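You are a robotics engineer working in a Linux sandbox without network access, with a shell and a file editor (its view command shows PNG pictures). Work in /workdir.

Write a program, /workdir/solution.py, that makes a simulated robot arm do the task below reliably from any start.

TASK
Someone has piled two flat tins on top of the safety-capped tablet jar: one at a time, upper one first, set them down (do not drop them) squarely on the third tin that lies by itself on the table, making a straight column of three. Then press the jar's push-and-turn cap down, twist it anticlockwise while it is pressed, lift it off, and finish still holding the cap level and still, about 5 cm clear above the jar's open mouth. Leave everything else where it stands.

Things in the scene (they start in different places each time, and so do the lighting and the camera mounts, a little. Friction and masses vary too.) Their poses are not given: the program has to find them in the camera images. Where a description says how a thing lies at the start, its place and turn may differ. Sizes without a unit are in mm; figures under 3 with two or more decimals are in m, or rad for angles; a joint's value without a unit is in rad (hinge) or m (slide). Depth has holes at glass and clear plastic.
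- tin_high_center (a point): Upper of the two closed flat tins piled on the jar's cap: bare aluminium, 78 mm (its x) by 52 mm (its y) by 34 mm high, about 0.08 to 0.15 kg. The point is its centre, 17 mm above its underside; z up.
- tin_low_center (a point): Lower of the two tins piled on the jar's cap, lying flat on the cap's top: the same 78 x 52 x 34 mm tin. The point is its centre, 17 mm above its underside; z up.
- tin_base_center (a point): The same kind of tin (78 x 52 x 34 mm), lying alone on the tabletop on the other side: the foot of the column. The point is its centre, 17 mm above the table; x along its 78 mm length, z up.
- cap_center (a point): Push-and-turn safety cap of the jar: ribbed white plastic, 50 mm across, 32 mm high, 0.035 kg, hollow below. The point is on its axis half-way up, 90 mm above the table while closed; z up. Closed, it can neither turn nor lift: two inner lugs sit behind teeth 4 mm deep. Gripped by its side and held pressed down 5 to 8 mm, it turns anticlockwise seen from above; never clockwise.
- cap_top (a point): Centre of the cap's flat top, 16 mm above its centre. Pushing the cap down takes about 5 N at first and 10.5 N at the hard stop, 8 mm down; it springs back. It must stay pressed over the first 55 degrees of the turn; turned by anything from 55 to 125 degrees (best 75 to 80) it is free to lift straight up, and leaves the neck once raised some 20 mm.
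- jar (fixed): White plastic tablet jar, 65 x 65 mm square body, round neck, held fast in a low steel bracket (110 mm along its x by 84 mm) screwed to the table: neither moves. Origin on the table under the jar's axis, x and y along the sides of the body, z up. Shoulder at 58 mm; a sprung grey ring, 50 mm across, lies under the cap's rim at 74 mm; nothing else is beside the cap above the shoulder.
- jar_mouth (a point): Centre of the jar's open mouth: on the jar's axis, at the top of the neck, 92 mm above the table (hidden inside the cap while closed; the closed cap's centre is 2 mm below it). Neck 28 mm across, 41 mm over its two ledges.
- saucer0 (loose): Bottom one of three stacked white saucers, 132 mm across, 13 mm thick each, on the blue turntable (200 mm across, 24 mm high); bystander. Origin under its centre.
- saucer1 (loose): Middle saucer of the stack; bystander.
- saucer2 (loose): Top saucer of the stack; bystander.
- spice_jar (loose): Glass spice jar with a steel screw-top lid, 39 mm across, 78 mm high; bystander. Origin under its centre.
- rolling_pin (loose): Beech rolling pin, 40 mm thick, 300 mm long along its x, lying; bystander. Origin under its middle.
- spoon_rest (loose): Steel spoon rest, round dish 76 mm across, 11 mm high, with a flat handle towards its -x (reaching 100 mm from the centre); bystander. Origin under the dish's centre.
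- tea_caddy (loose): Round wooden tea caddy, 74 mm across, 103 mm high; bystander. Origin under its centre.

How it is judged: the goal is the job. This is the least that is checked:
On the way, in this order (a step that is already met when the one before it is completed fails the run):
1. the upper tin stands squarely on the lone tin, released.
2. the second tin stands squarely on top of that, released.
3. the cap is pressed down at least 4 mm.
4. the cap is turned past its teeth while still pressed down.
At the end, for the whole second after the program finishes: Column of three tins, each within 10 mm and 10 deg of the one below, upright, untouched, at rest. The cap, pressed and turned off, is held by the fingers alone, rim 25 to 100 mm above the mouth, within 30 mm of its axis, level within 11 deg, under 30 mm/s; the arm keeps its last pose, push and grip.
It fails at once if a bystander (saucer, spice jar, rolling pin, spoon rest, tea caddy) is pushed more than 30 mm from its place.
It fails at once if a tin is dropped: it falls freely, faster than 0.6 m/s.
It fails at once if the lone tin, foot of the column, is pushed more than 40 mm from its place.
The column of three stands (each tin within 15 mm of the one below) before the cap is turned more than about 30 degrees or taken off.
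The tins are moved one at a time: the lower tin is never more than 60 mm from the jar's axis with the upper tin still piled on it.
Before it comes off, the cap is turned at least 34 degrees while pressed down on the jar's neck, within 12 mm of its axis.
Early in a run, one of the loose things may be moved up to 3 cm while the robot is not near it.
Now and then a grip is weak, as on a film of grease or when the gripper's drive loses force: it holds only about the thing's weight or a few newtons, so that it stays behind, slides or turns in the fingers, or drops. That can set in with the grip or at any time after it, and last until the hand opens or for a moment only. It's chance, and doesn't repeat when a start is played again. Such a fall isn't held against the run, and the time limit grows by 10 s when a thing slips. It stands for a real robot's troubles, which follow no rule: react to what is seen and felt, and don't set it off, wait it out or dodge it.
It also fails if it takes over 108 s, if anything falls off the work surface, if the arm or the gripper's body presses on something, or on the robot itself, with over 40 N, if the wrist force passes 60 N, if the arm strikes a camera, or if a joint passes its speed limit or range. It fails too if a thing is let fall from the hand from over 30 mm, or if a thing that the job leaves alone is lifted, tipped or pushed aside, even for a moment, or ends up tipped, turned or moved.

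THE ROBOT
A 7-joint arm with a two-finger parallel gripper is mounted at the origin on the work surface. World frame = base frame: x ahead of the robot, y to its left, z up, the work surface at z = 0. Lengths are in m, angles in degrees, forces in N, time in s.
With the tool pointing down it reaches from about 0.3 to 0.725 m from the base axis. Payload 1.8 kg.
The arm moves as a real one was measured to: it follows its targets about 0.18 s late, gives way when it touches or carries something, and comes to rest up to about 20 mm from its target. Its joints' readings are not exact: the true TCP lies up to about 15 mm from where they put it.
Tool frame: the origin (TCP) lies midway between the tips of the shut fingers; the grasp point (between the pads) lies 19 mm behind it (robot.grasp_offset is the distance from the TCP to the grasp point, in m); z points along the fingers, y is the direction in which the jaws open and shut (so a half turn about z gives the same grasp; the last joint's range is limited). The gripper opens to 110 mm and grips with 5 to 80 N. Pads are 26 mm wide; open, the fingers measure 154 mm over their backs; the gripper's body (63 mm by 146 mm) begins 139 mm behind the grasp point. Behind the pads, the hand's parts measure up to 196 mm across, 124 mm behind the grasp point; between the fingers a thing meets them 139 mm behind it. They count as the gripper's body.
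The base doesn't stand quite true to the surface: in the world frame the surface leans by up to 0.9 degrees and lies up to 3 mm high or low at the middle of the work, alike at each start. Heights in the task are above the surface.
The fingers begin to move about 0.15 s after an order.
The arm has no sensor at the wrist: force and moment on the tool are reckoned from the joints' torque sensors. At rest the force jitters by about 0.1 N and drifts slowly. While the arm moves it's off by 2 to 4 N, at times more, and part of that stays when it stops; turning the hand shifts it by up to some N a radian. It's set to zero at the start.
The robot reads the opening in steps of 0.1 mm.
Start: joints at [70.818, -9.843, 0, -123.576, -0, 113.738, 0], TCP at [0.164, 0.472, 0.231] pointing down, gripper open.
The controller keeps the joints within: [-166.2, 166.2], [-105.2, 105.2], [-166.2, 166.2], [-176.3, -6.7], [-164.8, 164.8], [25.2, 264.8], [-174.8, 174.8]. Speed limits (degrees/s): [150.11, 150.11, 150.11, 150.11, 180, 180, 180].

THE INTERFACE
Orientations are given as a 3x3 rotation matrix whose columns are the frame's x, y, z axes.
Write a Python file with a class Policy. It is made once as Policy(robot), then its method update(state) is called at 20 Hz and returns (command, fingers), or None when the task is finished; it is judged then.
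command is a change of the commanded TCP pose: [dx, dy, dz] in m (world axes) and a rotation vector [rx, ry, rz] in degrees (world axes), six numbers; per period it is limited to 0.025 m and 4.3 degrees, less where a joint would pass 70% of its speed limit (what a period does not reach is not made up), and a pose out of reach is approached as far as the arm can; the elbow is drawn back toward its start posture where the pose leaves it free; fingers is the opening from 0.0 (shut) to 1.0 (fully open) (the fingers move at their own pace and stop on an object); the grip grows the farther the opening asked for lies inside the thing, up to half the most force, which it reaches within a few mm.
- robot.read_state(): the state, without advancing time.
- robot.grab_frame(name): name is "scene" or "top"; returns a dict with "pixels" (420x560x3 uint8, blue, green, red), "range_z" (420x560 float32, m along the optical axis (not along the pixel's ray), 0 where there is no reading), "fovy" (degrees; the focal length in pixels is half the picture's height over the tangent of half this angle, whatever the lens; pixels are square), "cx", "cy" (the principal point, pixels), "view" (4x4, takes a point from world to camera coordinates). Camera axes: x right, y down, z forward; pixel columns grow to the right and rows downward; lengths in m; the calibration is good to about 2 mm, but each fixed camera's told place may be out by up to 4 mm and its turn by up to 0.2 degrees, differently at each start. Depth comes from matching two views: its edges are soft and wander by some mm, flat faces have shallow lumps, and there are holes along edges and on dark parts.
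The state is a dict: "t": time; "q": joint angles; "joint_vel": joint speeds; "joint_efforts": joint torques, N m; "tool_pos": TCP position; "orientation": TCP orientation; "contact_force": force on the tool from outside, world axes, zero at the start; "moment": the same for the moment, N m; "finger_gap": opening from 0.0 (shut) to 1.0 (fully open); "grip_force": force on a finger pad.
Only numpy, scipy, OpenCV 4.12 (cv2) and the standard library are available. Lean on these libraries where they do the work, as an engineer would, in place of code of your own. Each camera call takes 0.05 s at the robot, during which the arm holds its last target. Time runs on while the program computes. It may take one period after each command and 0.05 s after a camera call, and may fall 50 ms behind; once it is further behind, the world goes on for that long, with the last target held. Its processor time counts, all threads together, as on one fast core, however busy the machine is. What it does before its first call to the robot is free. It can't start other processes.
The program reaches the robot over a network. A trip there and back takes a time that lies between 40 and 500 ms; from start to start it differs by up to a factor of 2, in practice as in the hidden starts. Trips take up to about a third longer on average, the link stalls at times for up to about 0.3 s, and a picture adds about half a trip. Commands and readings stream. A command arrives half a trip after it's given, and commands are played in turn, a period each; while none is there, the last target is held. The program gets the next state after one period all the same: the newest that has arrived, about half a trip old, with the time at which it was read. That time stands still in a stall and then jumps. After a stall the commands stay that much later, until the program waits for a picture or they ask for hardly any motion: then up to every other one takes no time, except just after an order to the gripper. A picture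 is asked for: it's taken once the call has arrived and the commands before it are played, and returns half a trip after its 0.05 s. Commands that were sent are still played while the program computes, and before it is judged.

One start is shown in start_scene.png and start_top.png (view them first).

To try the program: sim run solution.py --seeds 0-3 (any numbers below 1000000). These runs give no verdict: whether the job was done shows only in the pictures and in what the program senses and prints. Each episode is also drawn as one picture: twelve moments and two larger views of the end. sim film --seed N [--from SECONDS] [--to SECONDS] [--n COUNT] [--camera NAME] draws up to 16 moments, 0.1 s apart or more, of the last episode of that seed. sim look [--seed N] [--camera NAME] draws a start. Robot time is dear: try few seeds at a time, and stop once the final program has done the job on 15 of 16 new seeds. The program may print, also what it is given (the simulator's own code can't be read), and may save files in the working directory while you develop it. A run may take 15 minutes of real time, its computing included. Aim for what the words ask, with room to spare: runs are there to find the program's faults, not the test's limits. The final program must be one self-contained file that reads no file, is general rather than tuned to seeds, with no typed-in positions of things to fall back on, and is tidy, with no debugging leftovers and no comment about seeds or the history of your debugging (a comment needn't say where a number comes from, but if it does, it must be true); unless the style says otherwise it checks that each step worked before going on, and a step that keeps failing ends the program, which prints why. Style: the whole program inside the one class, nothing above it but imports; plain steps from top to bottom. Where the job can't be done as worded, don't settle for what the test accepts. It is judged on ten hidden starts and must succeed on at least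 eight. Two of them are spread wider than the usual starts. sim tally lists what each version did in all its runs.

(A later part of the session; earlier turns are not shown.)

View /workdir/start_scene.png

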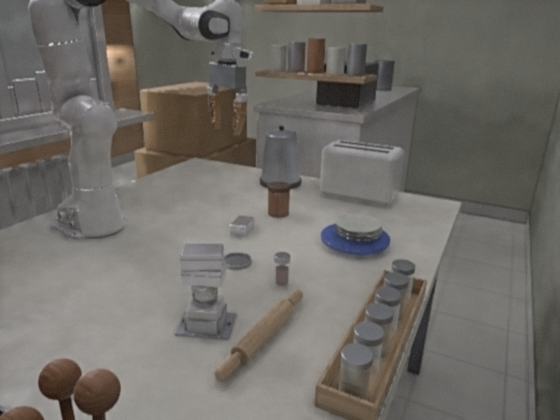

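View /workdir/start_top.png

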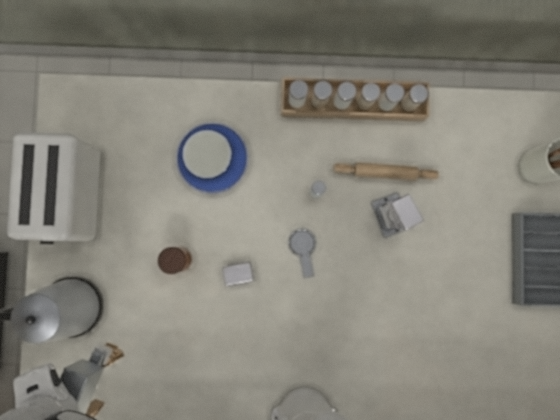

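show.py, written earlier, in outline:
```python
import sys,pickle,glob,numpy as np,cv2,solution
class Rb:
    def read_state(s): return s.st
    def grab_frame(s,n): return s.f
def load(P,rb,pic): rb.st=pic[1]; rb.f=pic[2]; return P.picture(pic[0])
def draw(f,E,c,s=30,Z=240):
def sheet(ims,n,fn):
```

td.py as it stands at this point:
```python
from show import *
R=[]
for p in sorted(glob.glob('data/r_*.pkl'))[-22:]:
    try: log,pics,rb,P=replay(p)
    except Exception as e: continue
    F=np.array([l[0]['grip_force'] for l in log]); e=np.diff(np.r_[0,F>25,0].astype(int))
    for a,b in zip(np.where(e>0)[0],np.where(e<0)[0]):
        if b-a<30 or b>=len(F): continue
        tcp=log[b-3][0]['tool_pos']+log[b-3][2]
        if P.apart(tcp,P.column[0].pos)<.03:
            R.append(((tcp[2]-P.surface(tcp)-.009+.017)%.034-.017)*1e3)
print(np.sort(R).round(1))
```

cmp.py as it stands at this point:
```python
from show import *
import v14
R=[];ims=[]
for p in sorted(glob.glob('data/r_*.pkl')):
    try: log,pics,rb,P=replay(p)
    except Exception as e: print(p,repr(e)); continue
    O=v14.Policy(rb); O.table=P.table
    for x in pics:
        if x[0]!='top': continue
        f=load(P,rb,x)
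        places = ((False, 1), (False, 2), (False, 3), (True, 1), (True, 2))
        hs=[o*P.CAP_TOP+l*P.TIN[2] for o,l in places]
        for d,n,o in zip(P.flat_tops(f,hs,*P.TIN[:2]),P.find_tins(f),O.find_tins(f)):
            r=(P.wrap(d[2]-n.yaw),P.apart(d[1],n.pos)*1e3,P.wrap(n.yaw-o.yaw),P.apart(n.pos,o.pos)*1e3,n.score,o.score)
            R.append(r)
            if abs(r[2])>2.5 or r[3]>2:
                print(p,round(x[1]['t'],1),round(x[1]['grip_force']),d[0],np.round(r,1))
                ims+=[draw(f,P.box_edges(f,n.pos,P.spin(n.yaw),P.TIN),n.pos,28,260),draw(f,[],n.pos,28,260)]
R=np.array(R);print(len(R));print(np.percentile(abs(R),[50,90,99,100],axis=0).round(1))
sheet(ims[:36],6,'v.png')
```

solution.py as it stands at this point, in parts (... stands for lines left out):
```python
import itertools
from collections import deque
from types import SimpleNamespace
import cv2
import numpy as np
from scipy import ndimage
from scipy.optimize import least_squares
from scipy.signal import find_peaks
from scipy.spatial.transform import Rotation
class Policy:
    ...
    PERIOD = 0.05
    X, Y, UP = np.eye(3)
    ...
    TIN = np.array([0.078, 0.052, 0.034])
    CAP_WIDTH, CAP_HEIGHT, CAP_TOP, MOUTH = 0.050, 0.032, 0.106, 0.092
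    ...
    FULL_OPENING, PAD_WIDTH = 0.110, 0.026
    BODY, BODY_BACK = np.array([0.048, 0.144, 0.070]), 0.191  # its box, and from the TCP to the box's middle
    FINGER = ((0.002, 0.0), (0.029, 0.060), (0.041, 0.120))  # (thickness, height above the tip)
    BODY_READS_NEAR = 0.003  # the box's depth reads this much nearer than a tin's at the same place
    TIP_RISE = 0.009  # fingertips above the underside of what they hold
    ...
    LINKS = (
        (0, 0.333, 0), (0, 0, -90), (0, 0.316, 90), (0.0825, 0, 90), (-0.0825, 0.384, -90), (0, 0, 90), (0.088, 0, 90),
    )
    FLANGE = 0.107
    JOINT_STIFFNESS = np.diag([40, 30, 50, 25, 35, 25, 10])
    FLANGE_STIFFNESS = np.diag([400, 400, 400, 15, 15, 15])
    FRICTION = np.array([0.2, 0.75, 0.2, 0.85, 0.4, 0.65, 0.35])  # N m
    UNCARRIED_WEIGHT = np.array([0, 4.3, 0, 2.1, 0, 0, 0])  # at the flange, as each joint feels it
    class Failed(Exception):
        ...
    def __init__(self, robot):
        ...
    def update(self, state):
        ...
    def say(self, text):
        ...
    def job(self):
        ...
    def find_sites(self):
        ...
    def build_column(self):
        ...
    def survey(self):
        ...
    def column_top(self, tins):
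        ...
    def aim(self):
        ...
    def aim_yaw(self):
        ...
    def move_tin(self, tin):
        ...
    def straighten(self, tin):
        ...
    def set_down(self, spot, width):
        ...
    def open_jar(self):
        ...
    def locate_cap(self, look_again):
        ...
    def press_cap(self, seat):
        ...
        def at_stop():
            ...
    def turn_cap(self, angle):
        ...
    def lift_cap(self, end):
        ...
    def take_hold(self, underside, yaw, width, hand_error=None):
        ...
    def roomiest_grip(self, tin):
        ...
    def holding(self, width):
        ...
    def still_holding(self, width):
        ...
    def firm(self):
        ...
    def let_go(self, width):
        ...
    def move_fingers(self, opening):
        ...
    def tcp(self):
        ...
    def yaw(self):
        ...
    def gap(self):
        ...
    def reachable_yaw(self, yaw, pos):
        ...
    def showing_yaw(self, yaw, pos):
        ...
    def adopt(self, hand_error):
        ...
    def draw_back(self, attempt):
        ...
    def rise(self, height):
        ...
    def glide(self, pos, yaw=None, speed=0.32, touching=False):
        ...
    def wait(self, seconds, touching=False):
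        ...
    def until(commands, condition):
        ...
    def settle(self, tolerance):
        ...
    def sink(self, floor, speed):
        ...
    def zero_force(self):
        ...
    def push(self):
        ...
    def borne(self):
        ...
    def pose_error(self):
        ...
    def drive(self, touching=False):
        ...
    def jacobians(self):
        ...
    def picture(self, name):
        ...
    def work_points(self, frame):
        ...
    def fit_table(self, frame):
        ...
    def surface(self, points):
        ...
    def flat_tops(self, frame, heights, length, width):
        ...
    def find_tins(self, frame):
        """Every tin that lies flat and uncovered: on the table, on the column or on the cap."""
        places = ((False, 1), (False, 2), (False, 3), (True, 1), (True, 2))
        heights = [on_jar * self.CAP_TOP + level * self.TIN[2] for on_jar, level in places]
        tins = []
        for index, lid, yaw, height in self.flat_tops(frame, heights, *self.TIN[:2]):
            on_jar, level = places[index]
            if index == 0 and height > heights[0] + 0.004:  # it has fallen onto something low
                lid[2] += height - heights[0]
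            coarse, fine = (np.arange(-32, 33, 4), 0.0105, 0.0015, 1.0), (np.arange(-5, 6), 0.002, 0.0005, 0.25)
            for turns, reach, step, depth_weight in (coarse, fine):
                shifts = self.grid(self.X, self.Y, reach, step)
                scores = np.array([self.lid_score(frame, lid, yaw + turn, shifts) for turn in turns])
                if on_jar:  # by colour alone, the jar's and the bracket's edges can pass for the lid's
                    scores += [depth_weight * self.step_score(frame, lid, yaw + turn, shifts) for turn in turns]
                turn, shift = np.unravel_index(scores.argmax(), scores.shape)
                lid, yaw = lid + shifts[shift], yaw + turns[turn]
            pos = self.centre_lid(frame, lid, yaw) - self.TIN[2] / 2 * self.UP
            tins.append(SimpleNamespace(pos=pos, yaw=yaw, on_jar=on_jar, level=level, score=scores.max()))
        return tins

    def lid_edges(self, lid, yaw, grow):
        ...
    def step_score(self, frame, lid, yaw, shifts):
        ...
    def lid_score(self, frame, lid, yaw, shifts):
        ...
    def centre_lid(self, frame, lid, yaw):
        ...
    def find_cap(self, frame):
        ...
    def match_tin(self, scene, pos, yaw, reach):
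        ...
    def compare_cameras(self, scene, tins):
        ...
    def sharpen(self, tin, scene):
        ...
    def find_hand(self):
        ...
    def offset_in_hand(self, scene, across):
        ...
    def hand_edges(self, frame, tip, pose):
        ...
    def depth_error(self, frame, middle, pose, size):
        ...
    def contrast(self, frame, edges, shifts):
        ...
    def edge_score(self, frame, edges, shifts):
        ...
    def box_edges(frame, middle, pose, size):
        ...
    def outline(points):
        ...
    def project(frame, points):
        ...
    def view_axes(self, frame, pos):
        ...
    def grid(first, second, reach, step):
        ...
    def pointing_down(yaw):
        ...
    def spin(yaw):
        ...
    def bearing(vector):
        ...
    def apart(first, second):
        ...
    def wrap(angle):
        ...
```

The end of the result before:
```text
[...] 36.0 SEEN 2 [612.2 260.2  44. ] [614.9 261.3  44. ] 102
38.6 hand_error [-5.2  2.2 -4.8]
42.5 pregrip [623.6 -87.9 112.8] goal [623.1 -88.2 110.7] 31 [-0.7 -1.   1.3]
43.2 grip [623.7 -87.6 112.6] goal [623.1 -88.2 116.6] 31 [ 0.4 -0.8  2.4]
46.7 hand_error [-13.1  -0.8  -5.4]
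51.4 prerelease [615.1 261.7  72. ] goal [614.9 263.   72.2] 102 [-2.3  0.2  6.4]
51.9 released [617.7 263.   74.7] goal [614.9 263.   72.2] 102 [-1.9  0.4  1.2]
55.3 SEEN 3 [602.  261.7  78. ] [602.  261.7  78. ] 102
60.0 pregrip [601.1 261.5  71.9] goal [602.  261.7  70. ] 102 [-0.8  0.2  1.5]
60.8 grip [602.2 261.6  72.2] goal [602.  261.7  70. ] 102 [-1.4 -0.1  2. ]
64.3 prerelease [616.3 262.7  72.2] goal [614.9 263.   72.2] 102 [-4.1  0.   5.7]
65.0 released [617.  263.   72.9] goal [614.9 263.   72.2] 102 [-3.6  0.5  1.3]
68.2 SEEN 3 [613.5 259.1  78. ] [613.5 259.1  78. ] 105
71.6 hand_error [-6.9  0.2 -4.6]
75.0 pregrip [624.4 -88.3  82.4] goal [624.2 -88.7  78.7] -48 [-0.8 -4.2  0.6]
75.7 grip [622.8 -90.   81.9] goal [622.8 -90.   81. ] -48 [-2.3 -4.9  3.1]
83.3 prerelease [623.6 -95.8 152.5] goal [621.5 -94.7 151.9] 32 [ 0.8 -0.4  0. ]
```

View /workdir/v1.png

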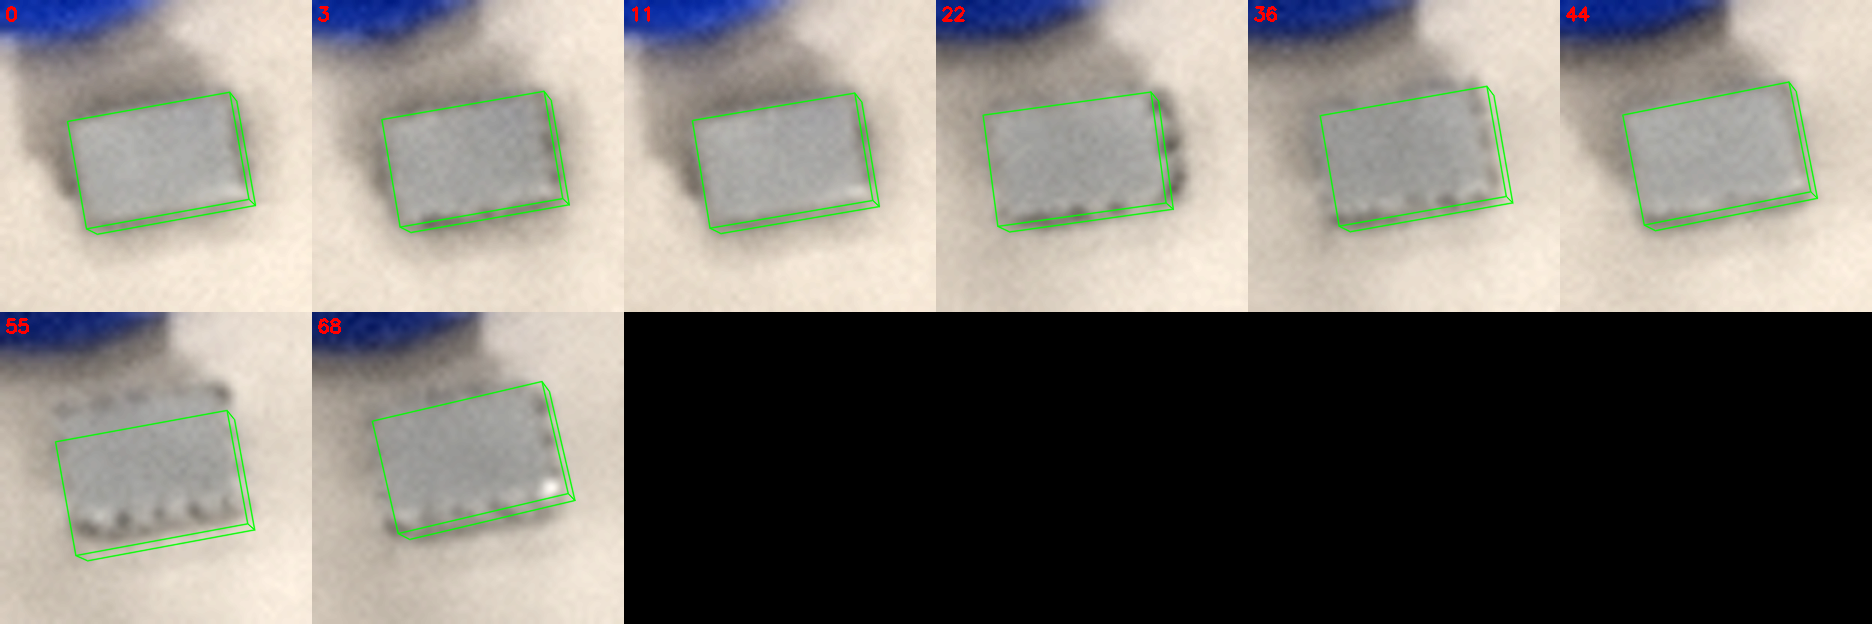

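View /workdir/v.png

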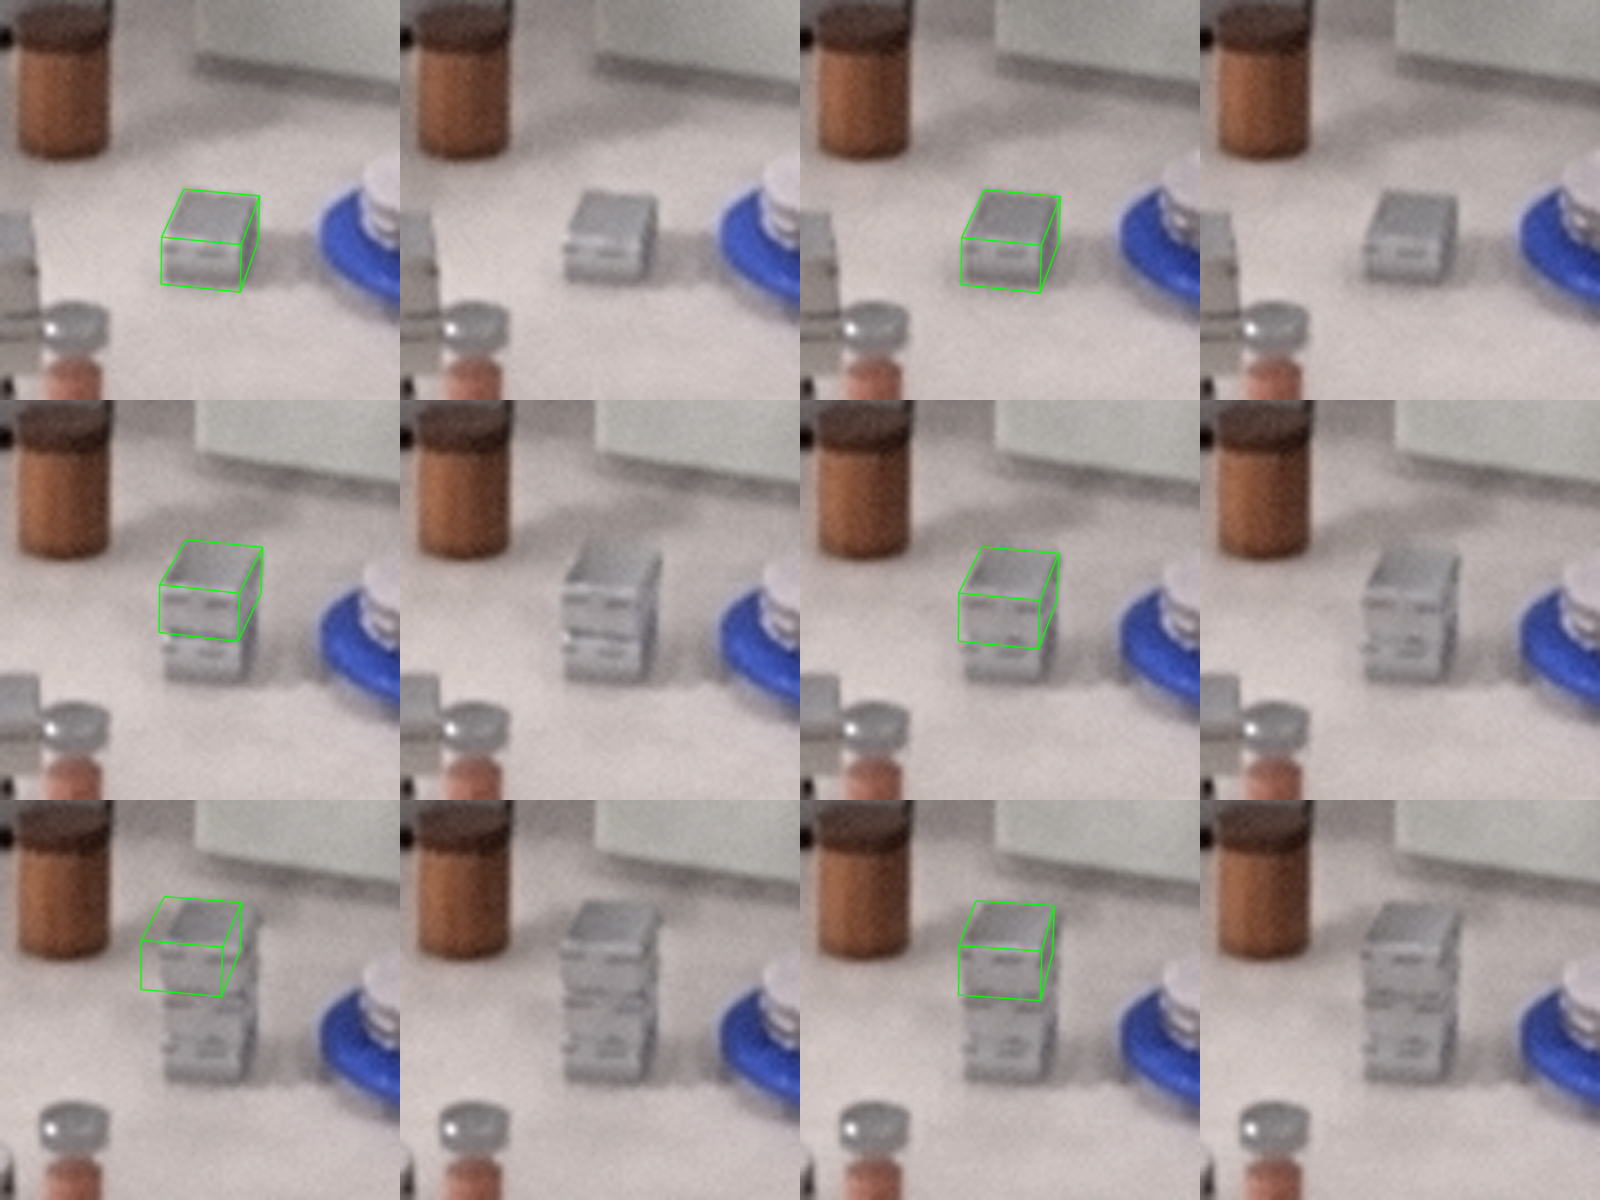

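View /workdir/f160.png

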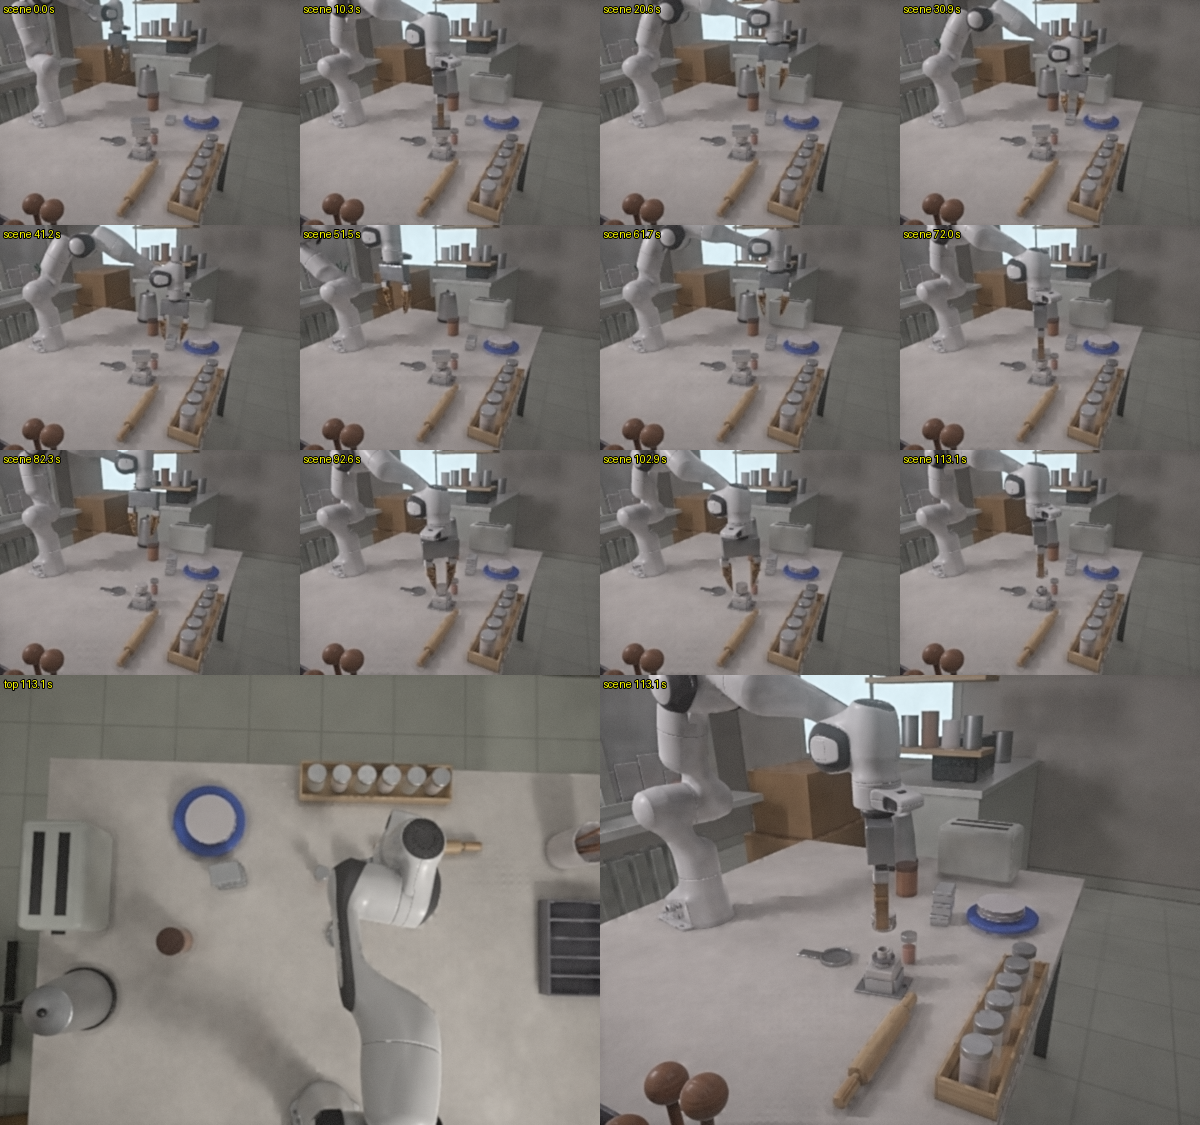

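```bash
cd /workdir && cat > mk.py <<'E'
from show import *
S=[]
places = ((False, 1), (False, 2), (False, 3), (True, 1), (True, 2))
for p in sorted(glob.glob('data/r_*.pkl')):
    try: log,pics,rb,P=replay(p)
    except Exception as e: continue
    hs=[o*P.CAP_TOP+l*P.TIN[2] for o,l in places]
    t=np.array([l[0]['t'] for l in log]); F=np.array([l[0]['grip_force'] for l in log]); e=np.diff(np.r_[0,F>25,0].astype(int))
    rel=[(t[a],t[b],log[a+6][0]['tool_pos'],log[b-4][0]['tool_pos'],log[b-4][2],P.bearing(log[b-4][0]['orientation'][:,0])) for a,b in zip(np.where(e>0)[0],np.where(e<0)[0]) if b-a>30 and b<len(F)]
    rel=[r for r in rel if P.apart(r[3],P.column[0].pos)<.04]
    for k,x in enumerate(pics):
        if x[0]!='top': continue
        f=load(P,rb,x); c=[d for d in P.flat_tops(f,hs,*P.TIN[:2]) if d[0]<3 and P.apart(d[1],P.column[0].pos)<.04]
        if not c: continue
        sc=pics[k+1] if k+1<len(pics) and pics[k+1][0]=='scene' and pics[k+1][1]['t']-x[1]['t']<1.2 else None
        r=[r for r in rel if r[1]<x[1]['t']]
        S.append(dict(p=p,t=x[1]['t'],pic=x,scene=sc,d=c[-1],table=P.table,shift=P.scene_shift,n=len(r),rel=r[-1] if r else None))
pickle.dump(S,open('S2.pkl','wb')); print(len(S))
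E
python3 mk.py; cat > ev.py <<'E'
from show import *
np.set_printoptions(precision=1,suppress=True,linewidth=190)
S=pickle.load(open('S2.pkl','rb')); rb=Rb(); rb.st=S[0]['pic'][1]; P=solution.Policy(rb)
for s in S: s['f']=load(P,rb,s['pic']); s['sf']=load(P,rb,s['scene']) if s['scene'] else None
def fit(s,wc=1,w=(0,0),ws=0,centre=1,sharp=.6,reach=.0072,blend=0):
    _,lid,yaw,_=s['d']; f,sf=s['f'],s['sf']; P.table=s['table']; P.scene_shift=s['shift']; lid0=lid
    for turns, rc, step,ww in ((np.arange(-32, 33, 4), 0.0105, 0.0015,w[0]), (np.arange(-5, 6), 0.002, 0.0005,w[1])):
        sh=P.grid(P.X,P.Y,rc,step)
        sc=np.array([(wc*P.lid_score(f,lid,yaw+t,sh) if wc else 0)+(ww*P.step_score(f,lid,yaw+t,sh) if ww else 0)+(ws*P.edge_score(sf,P.box_edges(sf,lid-.017*P.UP+s['shift'],P.spin(yaw+t),P.TIN),sh) if sf and ws else 0) for t in turns])
        a,b=np.unravel_index(sc.argmax(),sc.shape); lid,yaw=lid+sh[b],yaw+turns[a]
    if centre: lid=lid+centre*(P.centre_lid(f,lid,yaw)-lid)
    if blend:
        sh=P.grid(P.X,P.Y,.009,.001); lid=lid+blend*sh[P.step_score(f,lid,yaw,sh).argmax()]
    pos=lid-.017*P.UP
    if sf and sharp:
        m=P.match_tin(sf,pos+s['shift'],yaw,reach)
        if m and abs(m[0])<reach-.0002: pos=pos+sharp*m[0]*P.view_axes(sf,pos)[0]
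    return pos,yaw
def report(name,show=False,**kw):
    for s in S: s['r']=fit(s,**kw)
    A=[];B=[];C=[]
    for i,s in enumerate(S):
        prev=[q for q in S[:i] if q['p']==s['p']]
        if not s['sf']: continue
        if s['rel']:
            r=s['rel']
            if abs(r[3][2]+r[4][2]-(s['r'][0][2]-.008))>.012: continue
            e=(s['r'][0]-r[3]-r[4])*1e3; A.append((np.hypot(*e[:2]),P.wrap(s['r'][1]-r[5])))
            if show and A[-1][0]>6: print('  A',s['p'],s['t'],e,A[-1][1])
            q=[q for q in prev if q['n']==s['n']-1 and q['sf']]
            if q and P.apart(r[2],r[3])<.04 and q[-1]['d'][0]==s['d'][0]:
                C.append(np.linalg.norm((s['r'][0]-q[-1]['r'][0]-(r[3]-r[2]))[:2])*1e3)
        q=[q for q in prev if q['n']==s['n'] and q['sf'] and q['d'][0]==s['d'][0]]
        if q and P.apart(q[-1]['r'][0],s['r'][0])<.012: B.append((P.apart(q[-1]['r'][0],s['r'][0])*1e3,P.wrap(q[-1]['r'][1]-s['r'][1])))
    A,B,C=map(np.array,(A,B,C)); rms=lambda x:np.sqrt((x**2).mean(0)).round(2)
    print(name,'| vs hand',len(A),rms(A).tolist(),np.percentile(A[:,0],[50,90]),np.sort(A[:,0])[-4:],'| repeat',rms(B).tolist(),abs(B).max(0),'| moves',len(C),rms(C),np.sort(C)[-3:],flush=True)
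if __name__=='__main__':
    for kw in eval(sys.argv[1]): report(kw,**kw)
E
python3 ev.py "[dict(show=True),dict(w=(1,.25)),dict(w=(1,1)),dict(wc=0,w=(1,1),centre=0),dict(w=(1,.25),centre=0),dict(w=(1,.25),blend=.35),dict(w=(1,.25),ws=1),dict(w=(.5,.25),ws=1),dict(w=(1,.25),ws=1,centre=0),dict(w=(1,.25),ws=1,centre=.5,blend=.25)]"
```

```text
201
  A data/r_26035_13702.pkl 21.25 [ 3.5 11.8  7.9] 3.8752198711839867
  A data/r_26035_13702.pkl 51.375 [0.7 6.  8.4] 0.18703986703073383
  A data/r_26035_13705.pkl 22.7 [-4.5 10.   7.8] 0.09831709345425566
  A data/r_26035_13706.pkl 21.325 [-1.9  6.7  9.6] 0.7455299892127982
  A data/r_26425_26204.pkl 35.5167 [-5.1  6.   2.6] -0.052318941541614095
  A data/r_26425_26204.pkl 52.6917 [-6.   2.5  3.9] -0.944861875433304
  A data/r_26518_27851.pkl 38.1333 [5.4 9.6 9. ] 13.735004221362829
  A data/r_26518_27851.pkl 55.0083 [-4.9  4.5  4.4] 3.0299854512293223
  A data/r_28396_21149.pkl 43.9667 [ -4.8 -10.2   7.3] -10.583435215194811
  A data/r_30275_32258.pkl 22.4833 [-2.9  7.1  7.3] -2.114157805525835
  A data/r_30275_32258.pkl 35.95 [-0.3 -6.4  4.2] 0.1516139256386282
  A data/r_30275_32258.pkl 55.3417 [-13.1  -0.    6. ] 0.4027815919264981
{'show': True} | vs hand 53 [5.25, 3.26] [3.6 7.8] [11.  11.2 12.3 13.1] | repeat [2.07, 3.25] [ 9.5 17.2] | moves 9 4.47 [5.7 6.  6.3]
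{'w': (1, 0.25)} | vs hand 53 [4.9, 3.31] [3.6 6.9] [11.  11.2 11.3 12.3] | repeat [1.96, 3.93] [ 9.9 18.2] | moves 9 6.4 [ 5.7  6.1 15.1]
{'w': (1, 1)} | vs hand 53 [4.83, 3.63] [3.1 7. ] [11.  11.1 11.2 12.4] | repeat [1.9, 3.32] [ 9.3 16.2] | moves 9 6.05 [ 5.8  5.9 14.9]
{'wc': 0, 'w': (1, 1), 'centre': 0} | vs hand 53 [5.82, 4.91] [4.4 9.6] [11.5 11.6 12.1 12.7] | repeat [3.37, 6.08] [11.8 18.1] | moves 9 6.22 [ 5.9  7.9 13.4]
{'w': (1, 0.25), 'centre': 0} | vs hand 53 [5.31, 3.31] [4.1 8. ] [11.1 11.2 11.8 11.9] | repeat [2.41, 3.93] [ 8.7 18.2] | moves 9 5.37 [ 5.7  6.  10.7]
{'w': (1, 0.25), 'blend': 0.35} | vs hand 53 [5.14, 3.31] [4.  7.7] [11.  11.1 11.4 12.1] | repeat [1.96, 3.93] [ 9.4 18.2] | moves 9 6.43 [ 5.9  6.2 15.4]
{'w': (1, 0.25), 'ws': 1} | vs hand 53 [4.94, 3.25] [3.4 7.3] [10.9 11.  11.2 12.4] | repeat [1.87, 3.29] [ 9.1 17.2] | moves 9 5.93 [ 5.8  6.3 12.7]
{'w': (0.5, 0.25), 'ws': 1} | vs hand 53 [4.97, 3.26] [3.4 7.3] [10.9 11.  11.2 12.4] | repeat [1.87, 3.37] [ 9.1 17.2] | moves 9 6.12 [ 5.8  6.3 13.5]
{'w': (1, 0.25), 'ws': 1, 'centre': 0} | vs hand 53 [5.27, 3.25] [3.9 7.7] [10.  11.6 11.6 12.6] | repeat [1.66, 3.29] [ 7.9 17.2] | moves 9 5.82 [ 6.   6.8 12.9]
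{'w': (1, 0.25), 'ws': 1, 'centre': 0.5, 'blend': 0.25} | vs hand 53 [5.14, 3.25] [3.9 7.2] [10.6 11.  11.6 11.9] | repeat [1.82, 3.29] [ 8.8 17.2] | moves 9 5.88 [ 5.7  6.9 13. ]
```

```bash
cd /workdir && cat > ev2.py <<'E'
from ev import *
K=[dict(),dict(w=(1,.25)),dict(w=(1,1)),dict(w=(1,1),centre=0),dict(wc=0,w=(1,1),centre=0),dict(w=(1,1),ws=1),dict(w=(1,1),ws=1,centre=0)]
ims=[]
for s in S:
    if '30275' in s['p']:
        r=[fit(s,**k) for k in K]; print(round(s['t']),*[x[0][:2]*1e3 for x in r])
        if s['t']>20:
          c=s['d'][1]; f=s['f']; ims.append(draw(f,[],c,24,300))
          g=solution.SimpleNamespace(**vars(f)); pts,_=P.work_points(f); g.pixels=cv2.applyColorMap(np.clip((pts[...,2]+.01)/.13*255,0,255).astype('u1'),cv2.COLORMAP_TURBO); ims.append(draw(g,[],c,24,300))
          ims+=[draw(f,P.lid_edges(r[k][0]+.017*P.UP,r[k][1],0),c,24,300) for k in(0,2,3,4)]
sheet(ims,6,'v.png')
E
python3 ev2.py
```

View /workdir/v.png

```text
0 [614.2 268.1] [614.4 268.2] [614.4 268. ] [615. 267.] [616.6 267.9] [614. 269.] [614.2 269.9]
3 [614.9 267.1] [614.5 268. ] [614.1 268.4] [613.4 268.3] [613.3 269.6] [613.9 269.3] [613.6 270.8]
11 [613.5 267.7] [613.5 267.7] [613.4 267.9] [614.4 267.8] [614.4 267.8] [613.4 267.9] [614.4 267.8]
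22 [611.8 272.9] [612.1 271.3] [612.4 271.3] [612.1 270.7] [613.1 270.3] [612.4 271.3] [613.1 270.8]
36 [614.9 261.3] [615.3 261.7] [614. 266.] [614.6 265.1] [614.3 267. ] [615.5 261.6] [616.1 262.7]
44 [613.4 264.1] [613.3 264.2] [613.2 264.1] [614.1 262.3] [614.6 265.8] [613.2 264.1] [614.1 262.3]
55 [602.  261.7] [613.1 264.9] [612.9 264.5] [613.8 263.8] [613.8 263.8] [612.9 264.7] [613.6 264.5]
68 [613.5 259.1] [613.7 259.2] [613.8 258.8] [618.9 259. ] [615.  261.1] [614.1 264.9] [615.2 260.9]
```

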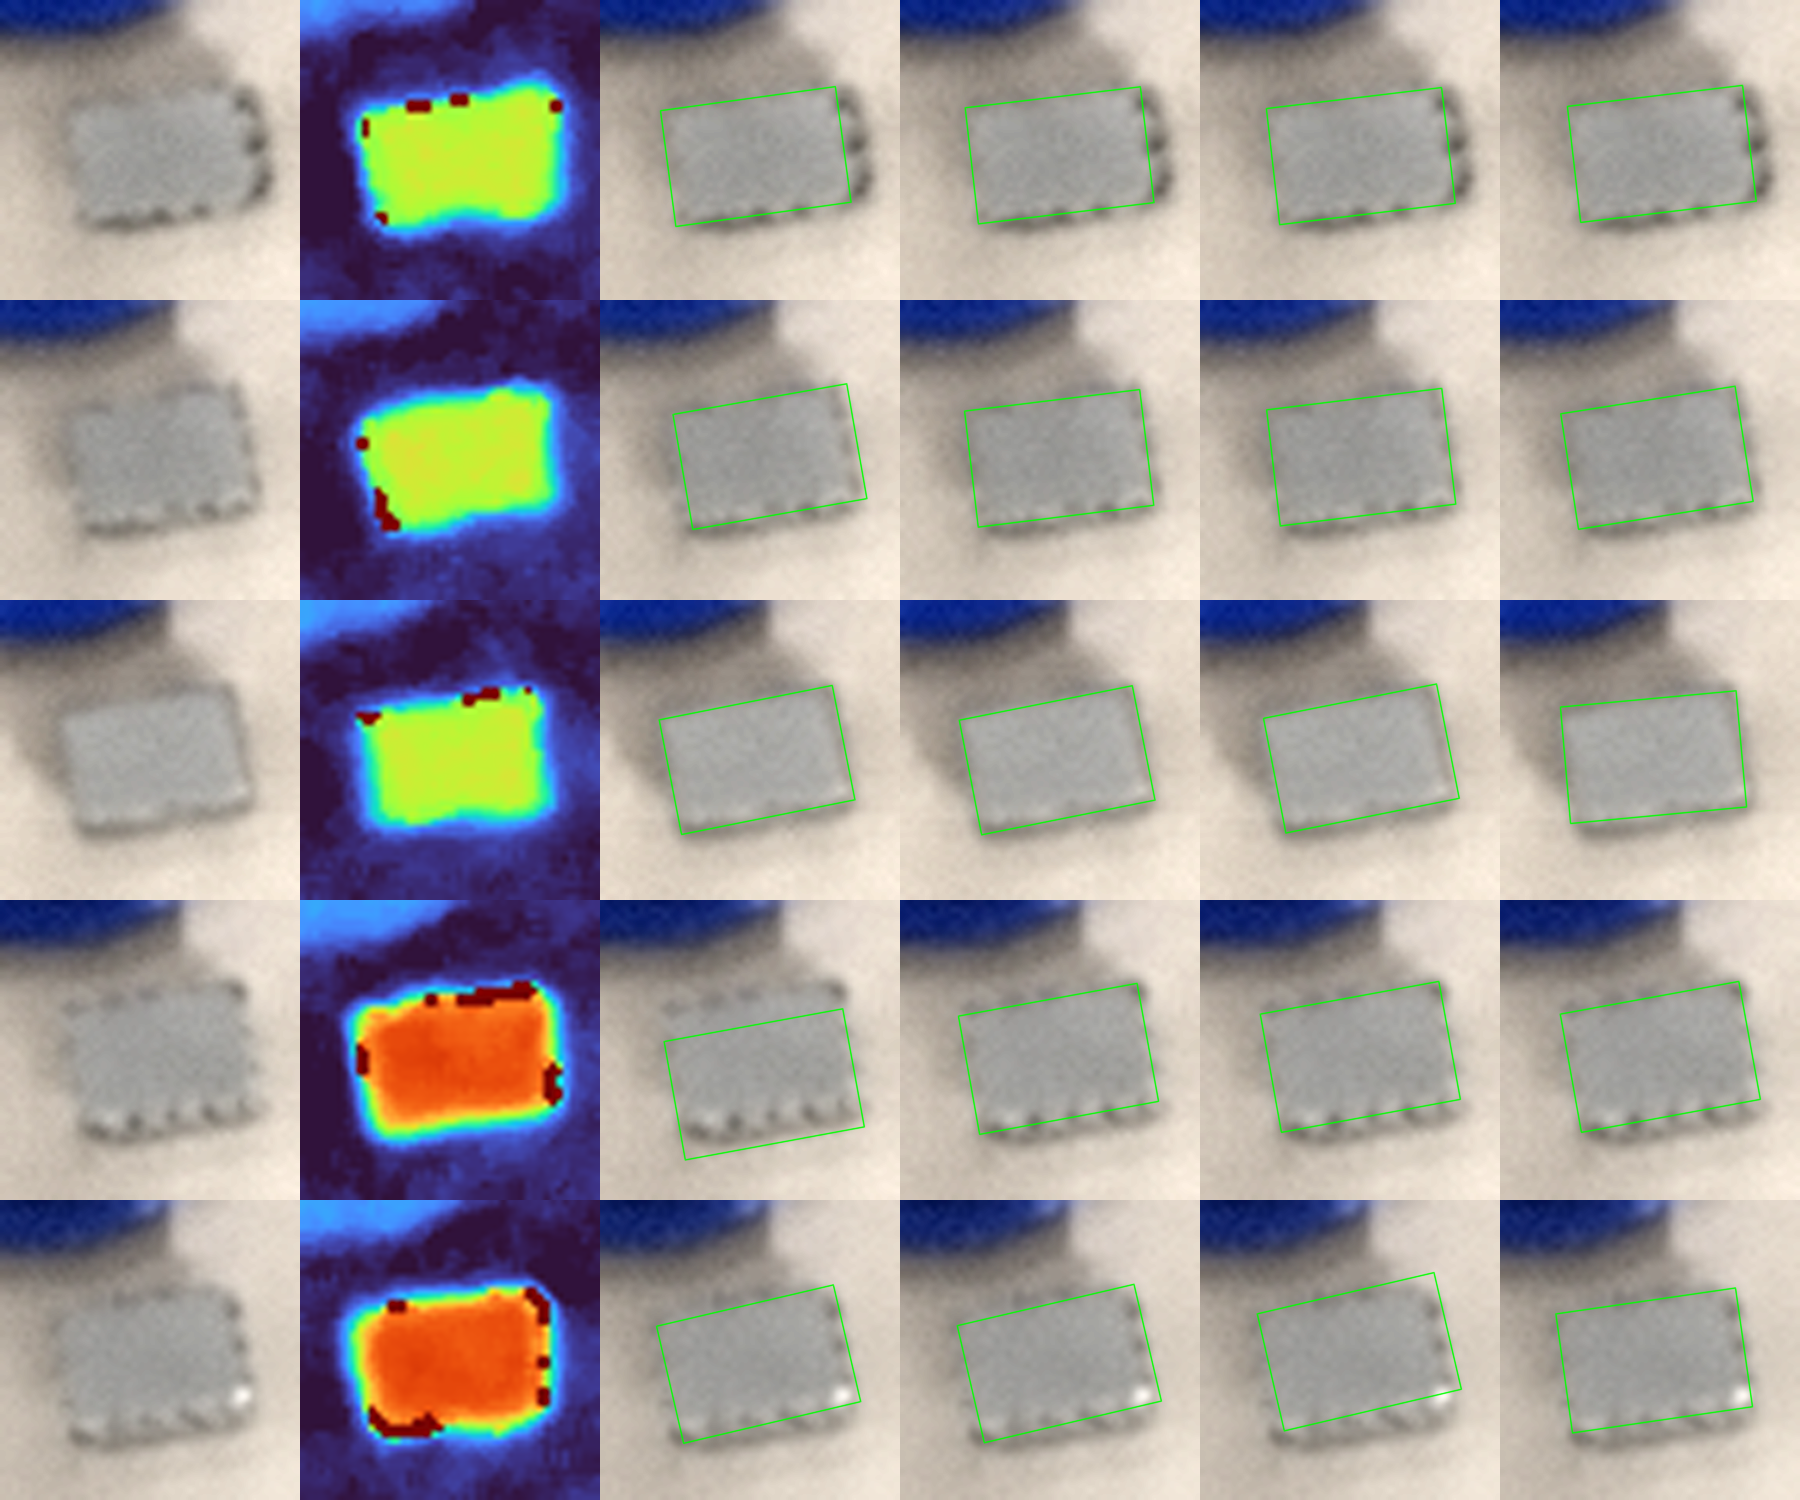

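```bash
cd /workdir && cat > ev3.py <<'E'
from ev import *
def go(name,fn):
    for s in S: s['r']=fn(s)
    out=[]
    A=[];B={0:[],1:[]}
    for i,s in enumerate(S):
        if s['rel'] and s['sf']:
            r=s['rel']
            if abs(r[3][2]+r[4][2]-(s['r'][0][2]-.008))<.012: A.append((P.apart(s['r'][0],r[3]+r[4])*1e3,P.wrap(s['r'][1]-r[5])))
        q=[q for q in S[:i] if q['p']==s['p'] and q['n']==s['n'] and q['d'][0]==s['d'][0]]
        if q:
            d=(P.apart(q[-1]['r'][0],s['r'][0])*1e3,P.wrap(q[-1]['r'][1]-s['r'][1]))
            if abs(P.wrap(q[-1]['r0'][1]-s['r0'][1]))<8 and P.apart(q[-1]['r0'][0],s['r0'][0])<.008: B[min(1,s['d'][0])].append(d)
    A=np.array(A); A=A[abs(A[:,1])<9]; rms=lambda x:np.sqrt((np.array(x)**2).mean(0)).round(2).tolist()
    print(name,'hand',rms(A),np.sort(abs(A[:,1]))[-3:],'foot',len(B[0]),rms(B[0]),np.abs(B[0]).max(0),'col',len(B[1]),rms(B[1]),np.abs(B[1]).max(0),flush=True)
for s in S: s['r0']=fit(s)
def reyaw(s,w):
    pos,yaw=fit(s,w=w); sh=P.grid(P.X,P.Y,.002,.0005); T=np.arange(-4,5)
    return pos,yaw+T[np.argmax([P.lid_score(s['f'],pos+.017*P.UP,yaw+t,sh).max() for t in T])]
for w in((0,0),(.5,.5),(1,.25),(1,.6),(1,1)): go(w,lambda s:fit(s,w=w))
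go('reyaw',lambda s:reyaw(s,(1,1)))
go('scene',lambda s:fit(s,w=(1,1),ws=1))
E
python3 ev3.py
```

```text
(0, 0) hand [4.88, 2.28] [5.4 6.2 7.2] foot 63 [1.06, 1.17] [3.5 4.5] col 41 [1.11, 1.54] [3.3 4.8]
(0.5, 0.5) hand [4.48, 2.31] [5.2 5.4 7.2] foot 63 [0.9, 2.02] [ 2.6 11.5] col 41 [1.13, 1.29] [3.3 3.7]
(1, 0.25) hand [4.47, 2.22] [5.2 5.4 7.2] foot 63 [0.95, 1.74] [2.8 8.3] col 41 [1.11, 1.68] [3.2 5.8]
(1, 0.6) hand [4.47, 2.33] [5.2 5.4 7.2] foot 63 [0.92, 1.42] [2.8 3.8] col 41 [1.15, 1.26] [3.3 3.7]
(1, 1) hand [4.4, 2.4] [5.1 5.4 7.2] foot 63 [0.93, 1.75] [2.6 5. ] col 41 [1.06, 2.09] [2.3 5.3]
reyaw hand [4.4, 2.33] [5.4 6.2 7.2] foot 63 [0.93, 1.54] [2.6 5.5] col 41 [1.06, 1.96] [2.3 5.3]
scene hand [4.49, 2.16] [4.4 4.7 5.2] foot 63 [0.97, 1.87] [2.8 5.2] col 41 [1.13, 2.09] [3.4 5.3]
```

```bash
cd /workdir && cp solution.py v20.py && python3 - <<'E'
s=open('solution.py').read()
a=s.index("            coarse, fine = (np.arange(-32")
b=s.index("                turn, shift = np.unravel_index(scores.argmax(), scores.shape)\n                lid, yaw")
s=s[:a]+'''            for turns, reach, step in ((np.arange(-32, 33, 4), 0.0105, 0.0015), (np.arange(-5, 6), 0.002, 0.0005)):
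                shifts = self.grid(self.X, self.Y, reach, step)
                # Colour is the sharper cue, but edges of what lies below can pass for the lid's; in depth they cannot.
                by_colour = [self.lid_score(frame, lid, yaw + turn, shifts) for turn in turns]
                by_depth = [self.step_score(frame, lid, yaw + turn, shifts) for turn in turns]
                scores = np.add(by_colour, by_depth)
'''+s[b:]
open('solution.py','w').write(s)
E
awk 'length>120' solution.py; sed -i 's/v14/v20/g; s/if abs(r\[2\])>2.5 or r\[3\]>2:/if abs(r[2])>3.5 or r[3]>2.5:/' cmp.py; python3 cmp.py
```

View /workdir/v.png

```text
data/r_26248_19595.pkl 44.2 40 1 [-6.   3.9  4.   0.5  4.5  2.8]
data/r_26248_19596.pkl 30.7 40 1 [0.  2.8 5.  0.2 4.6 2.9]
data/r_26882_31702.pkl 3.1 0 4 [ 8.   1.9 -4.   2.9  3.7  2.8]
data/r_26882_31703.pkl 0.2 0 0 [3.  1.8 3.  5.3 3.9 2.4]
data/r_26882_31703.pkl 3.3 0 0 [2.  2.2 4.  1.7 4.2 2.7]
data/r_26882_31703.pkl 10.1 40 0 [-1.   2.5 10.   1.8  4.2  2.7]
data/r_27013_2334.pkl 10.0 40 0 [-4.   3.4 -5.   1.8  4.1  2.7]
data/r_27013_2334.pkl 26.4 40 0 [ 2.   0.4 -2.   3.3  3.3  2. ]
data/r_27013_2334.pkl 36.6 0 3 [2.  4.1 4.  0.4 4.3 3.3]
data/r_27013_2334.pkl 55.1 0 2 [-7.   2.2 -4.   0.7  4.2  3. ]
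data/r_30275_32258.pkl 36.0 0 1 [ 3.   3.  -3.   5.3  3.5  2.1]
data/r_30275_32258.pkl 55.3 0 2 [-3.   2.9  0.   9.9  3.7  2.2]
313
[[ 4.   2.8  1.   0.2  4.6  3.2]
 [ 9.   4.7  2.   0.6  5.5  4.1]
 [17.   6.5  4.   3.3  6.3  5.4]
 [37.  14.2 10.   9.9  6.6  5.7]]
```

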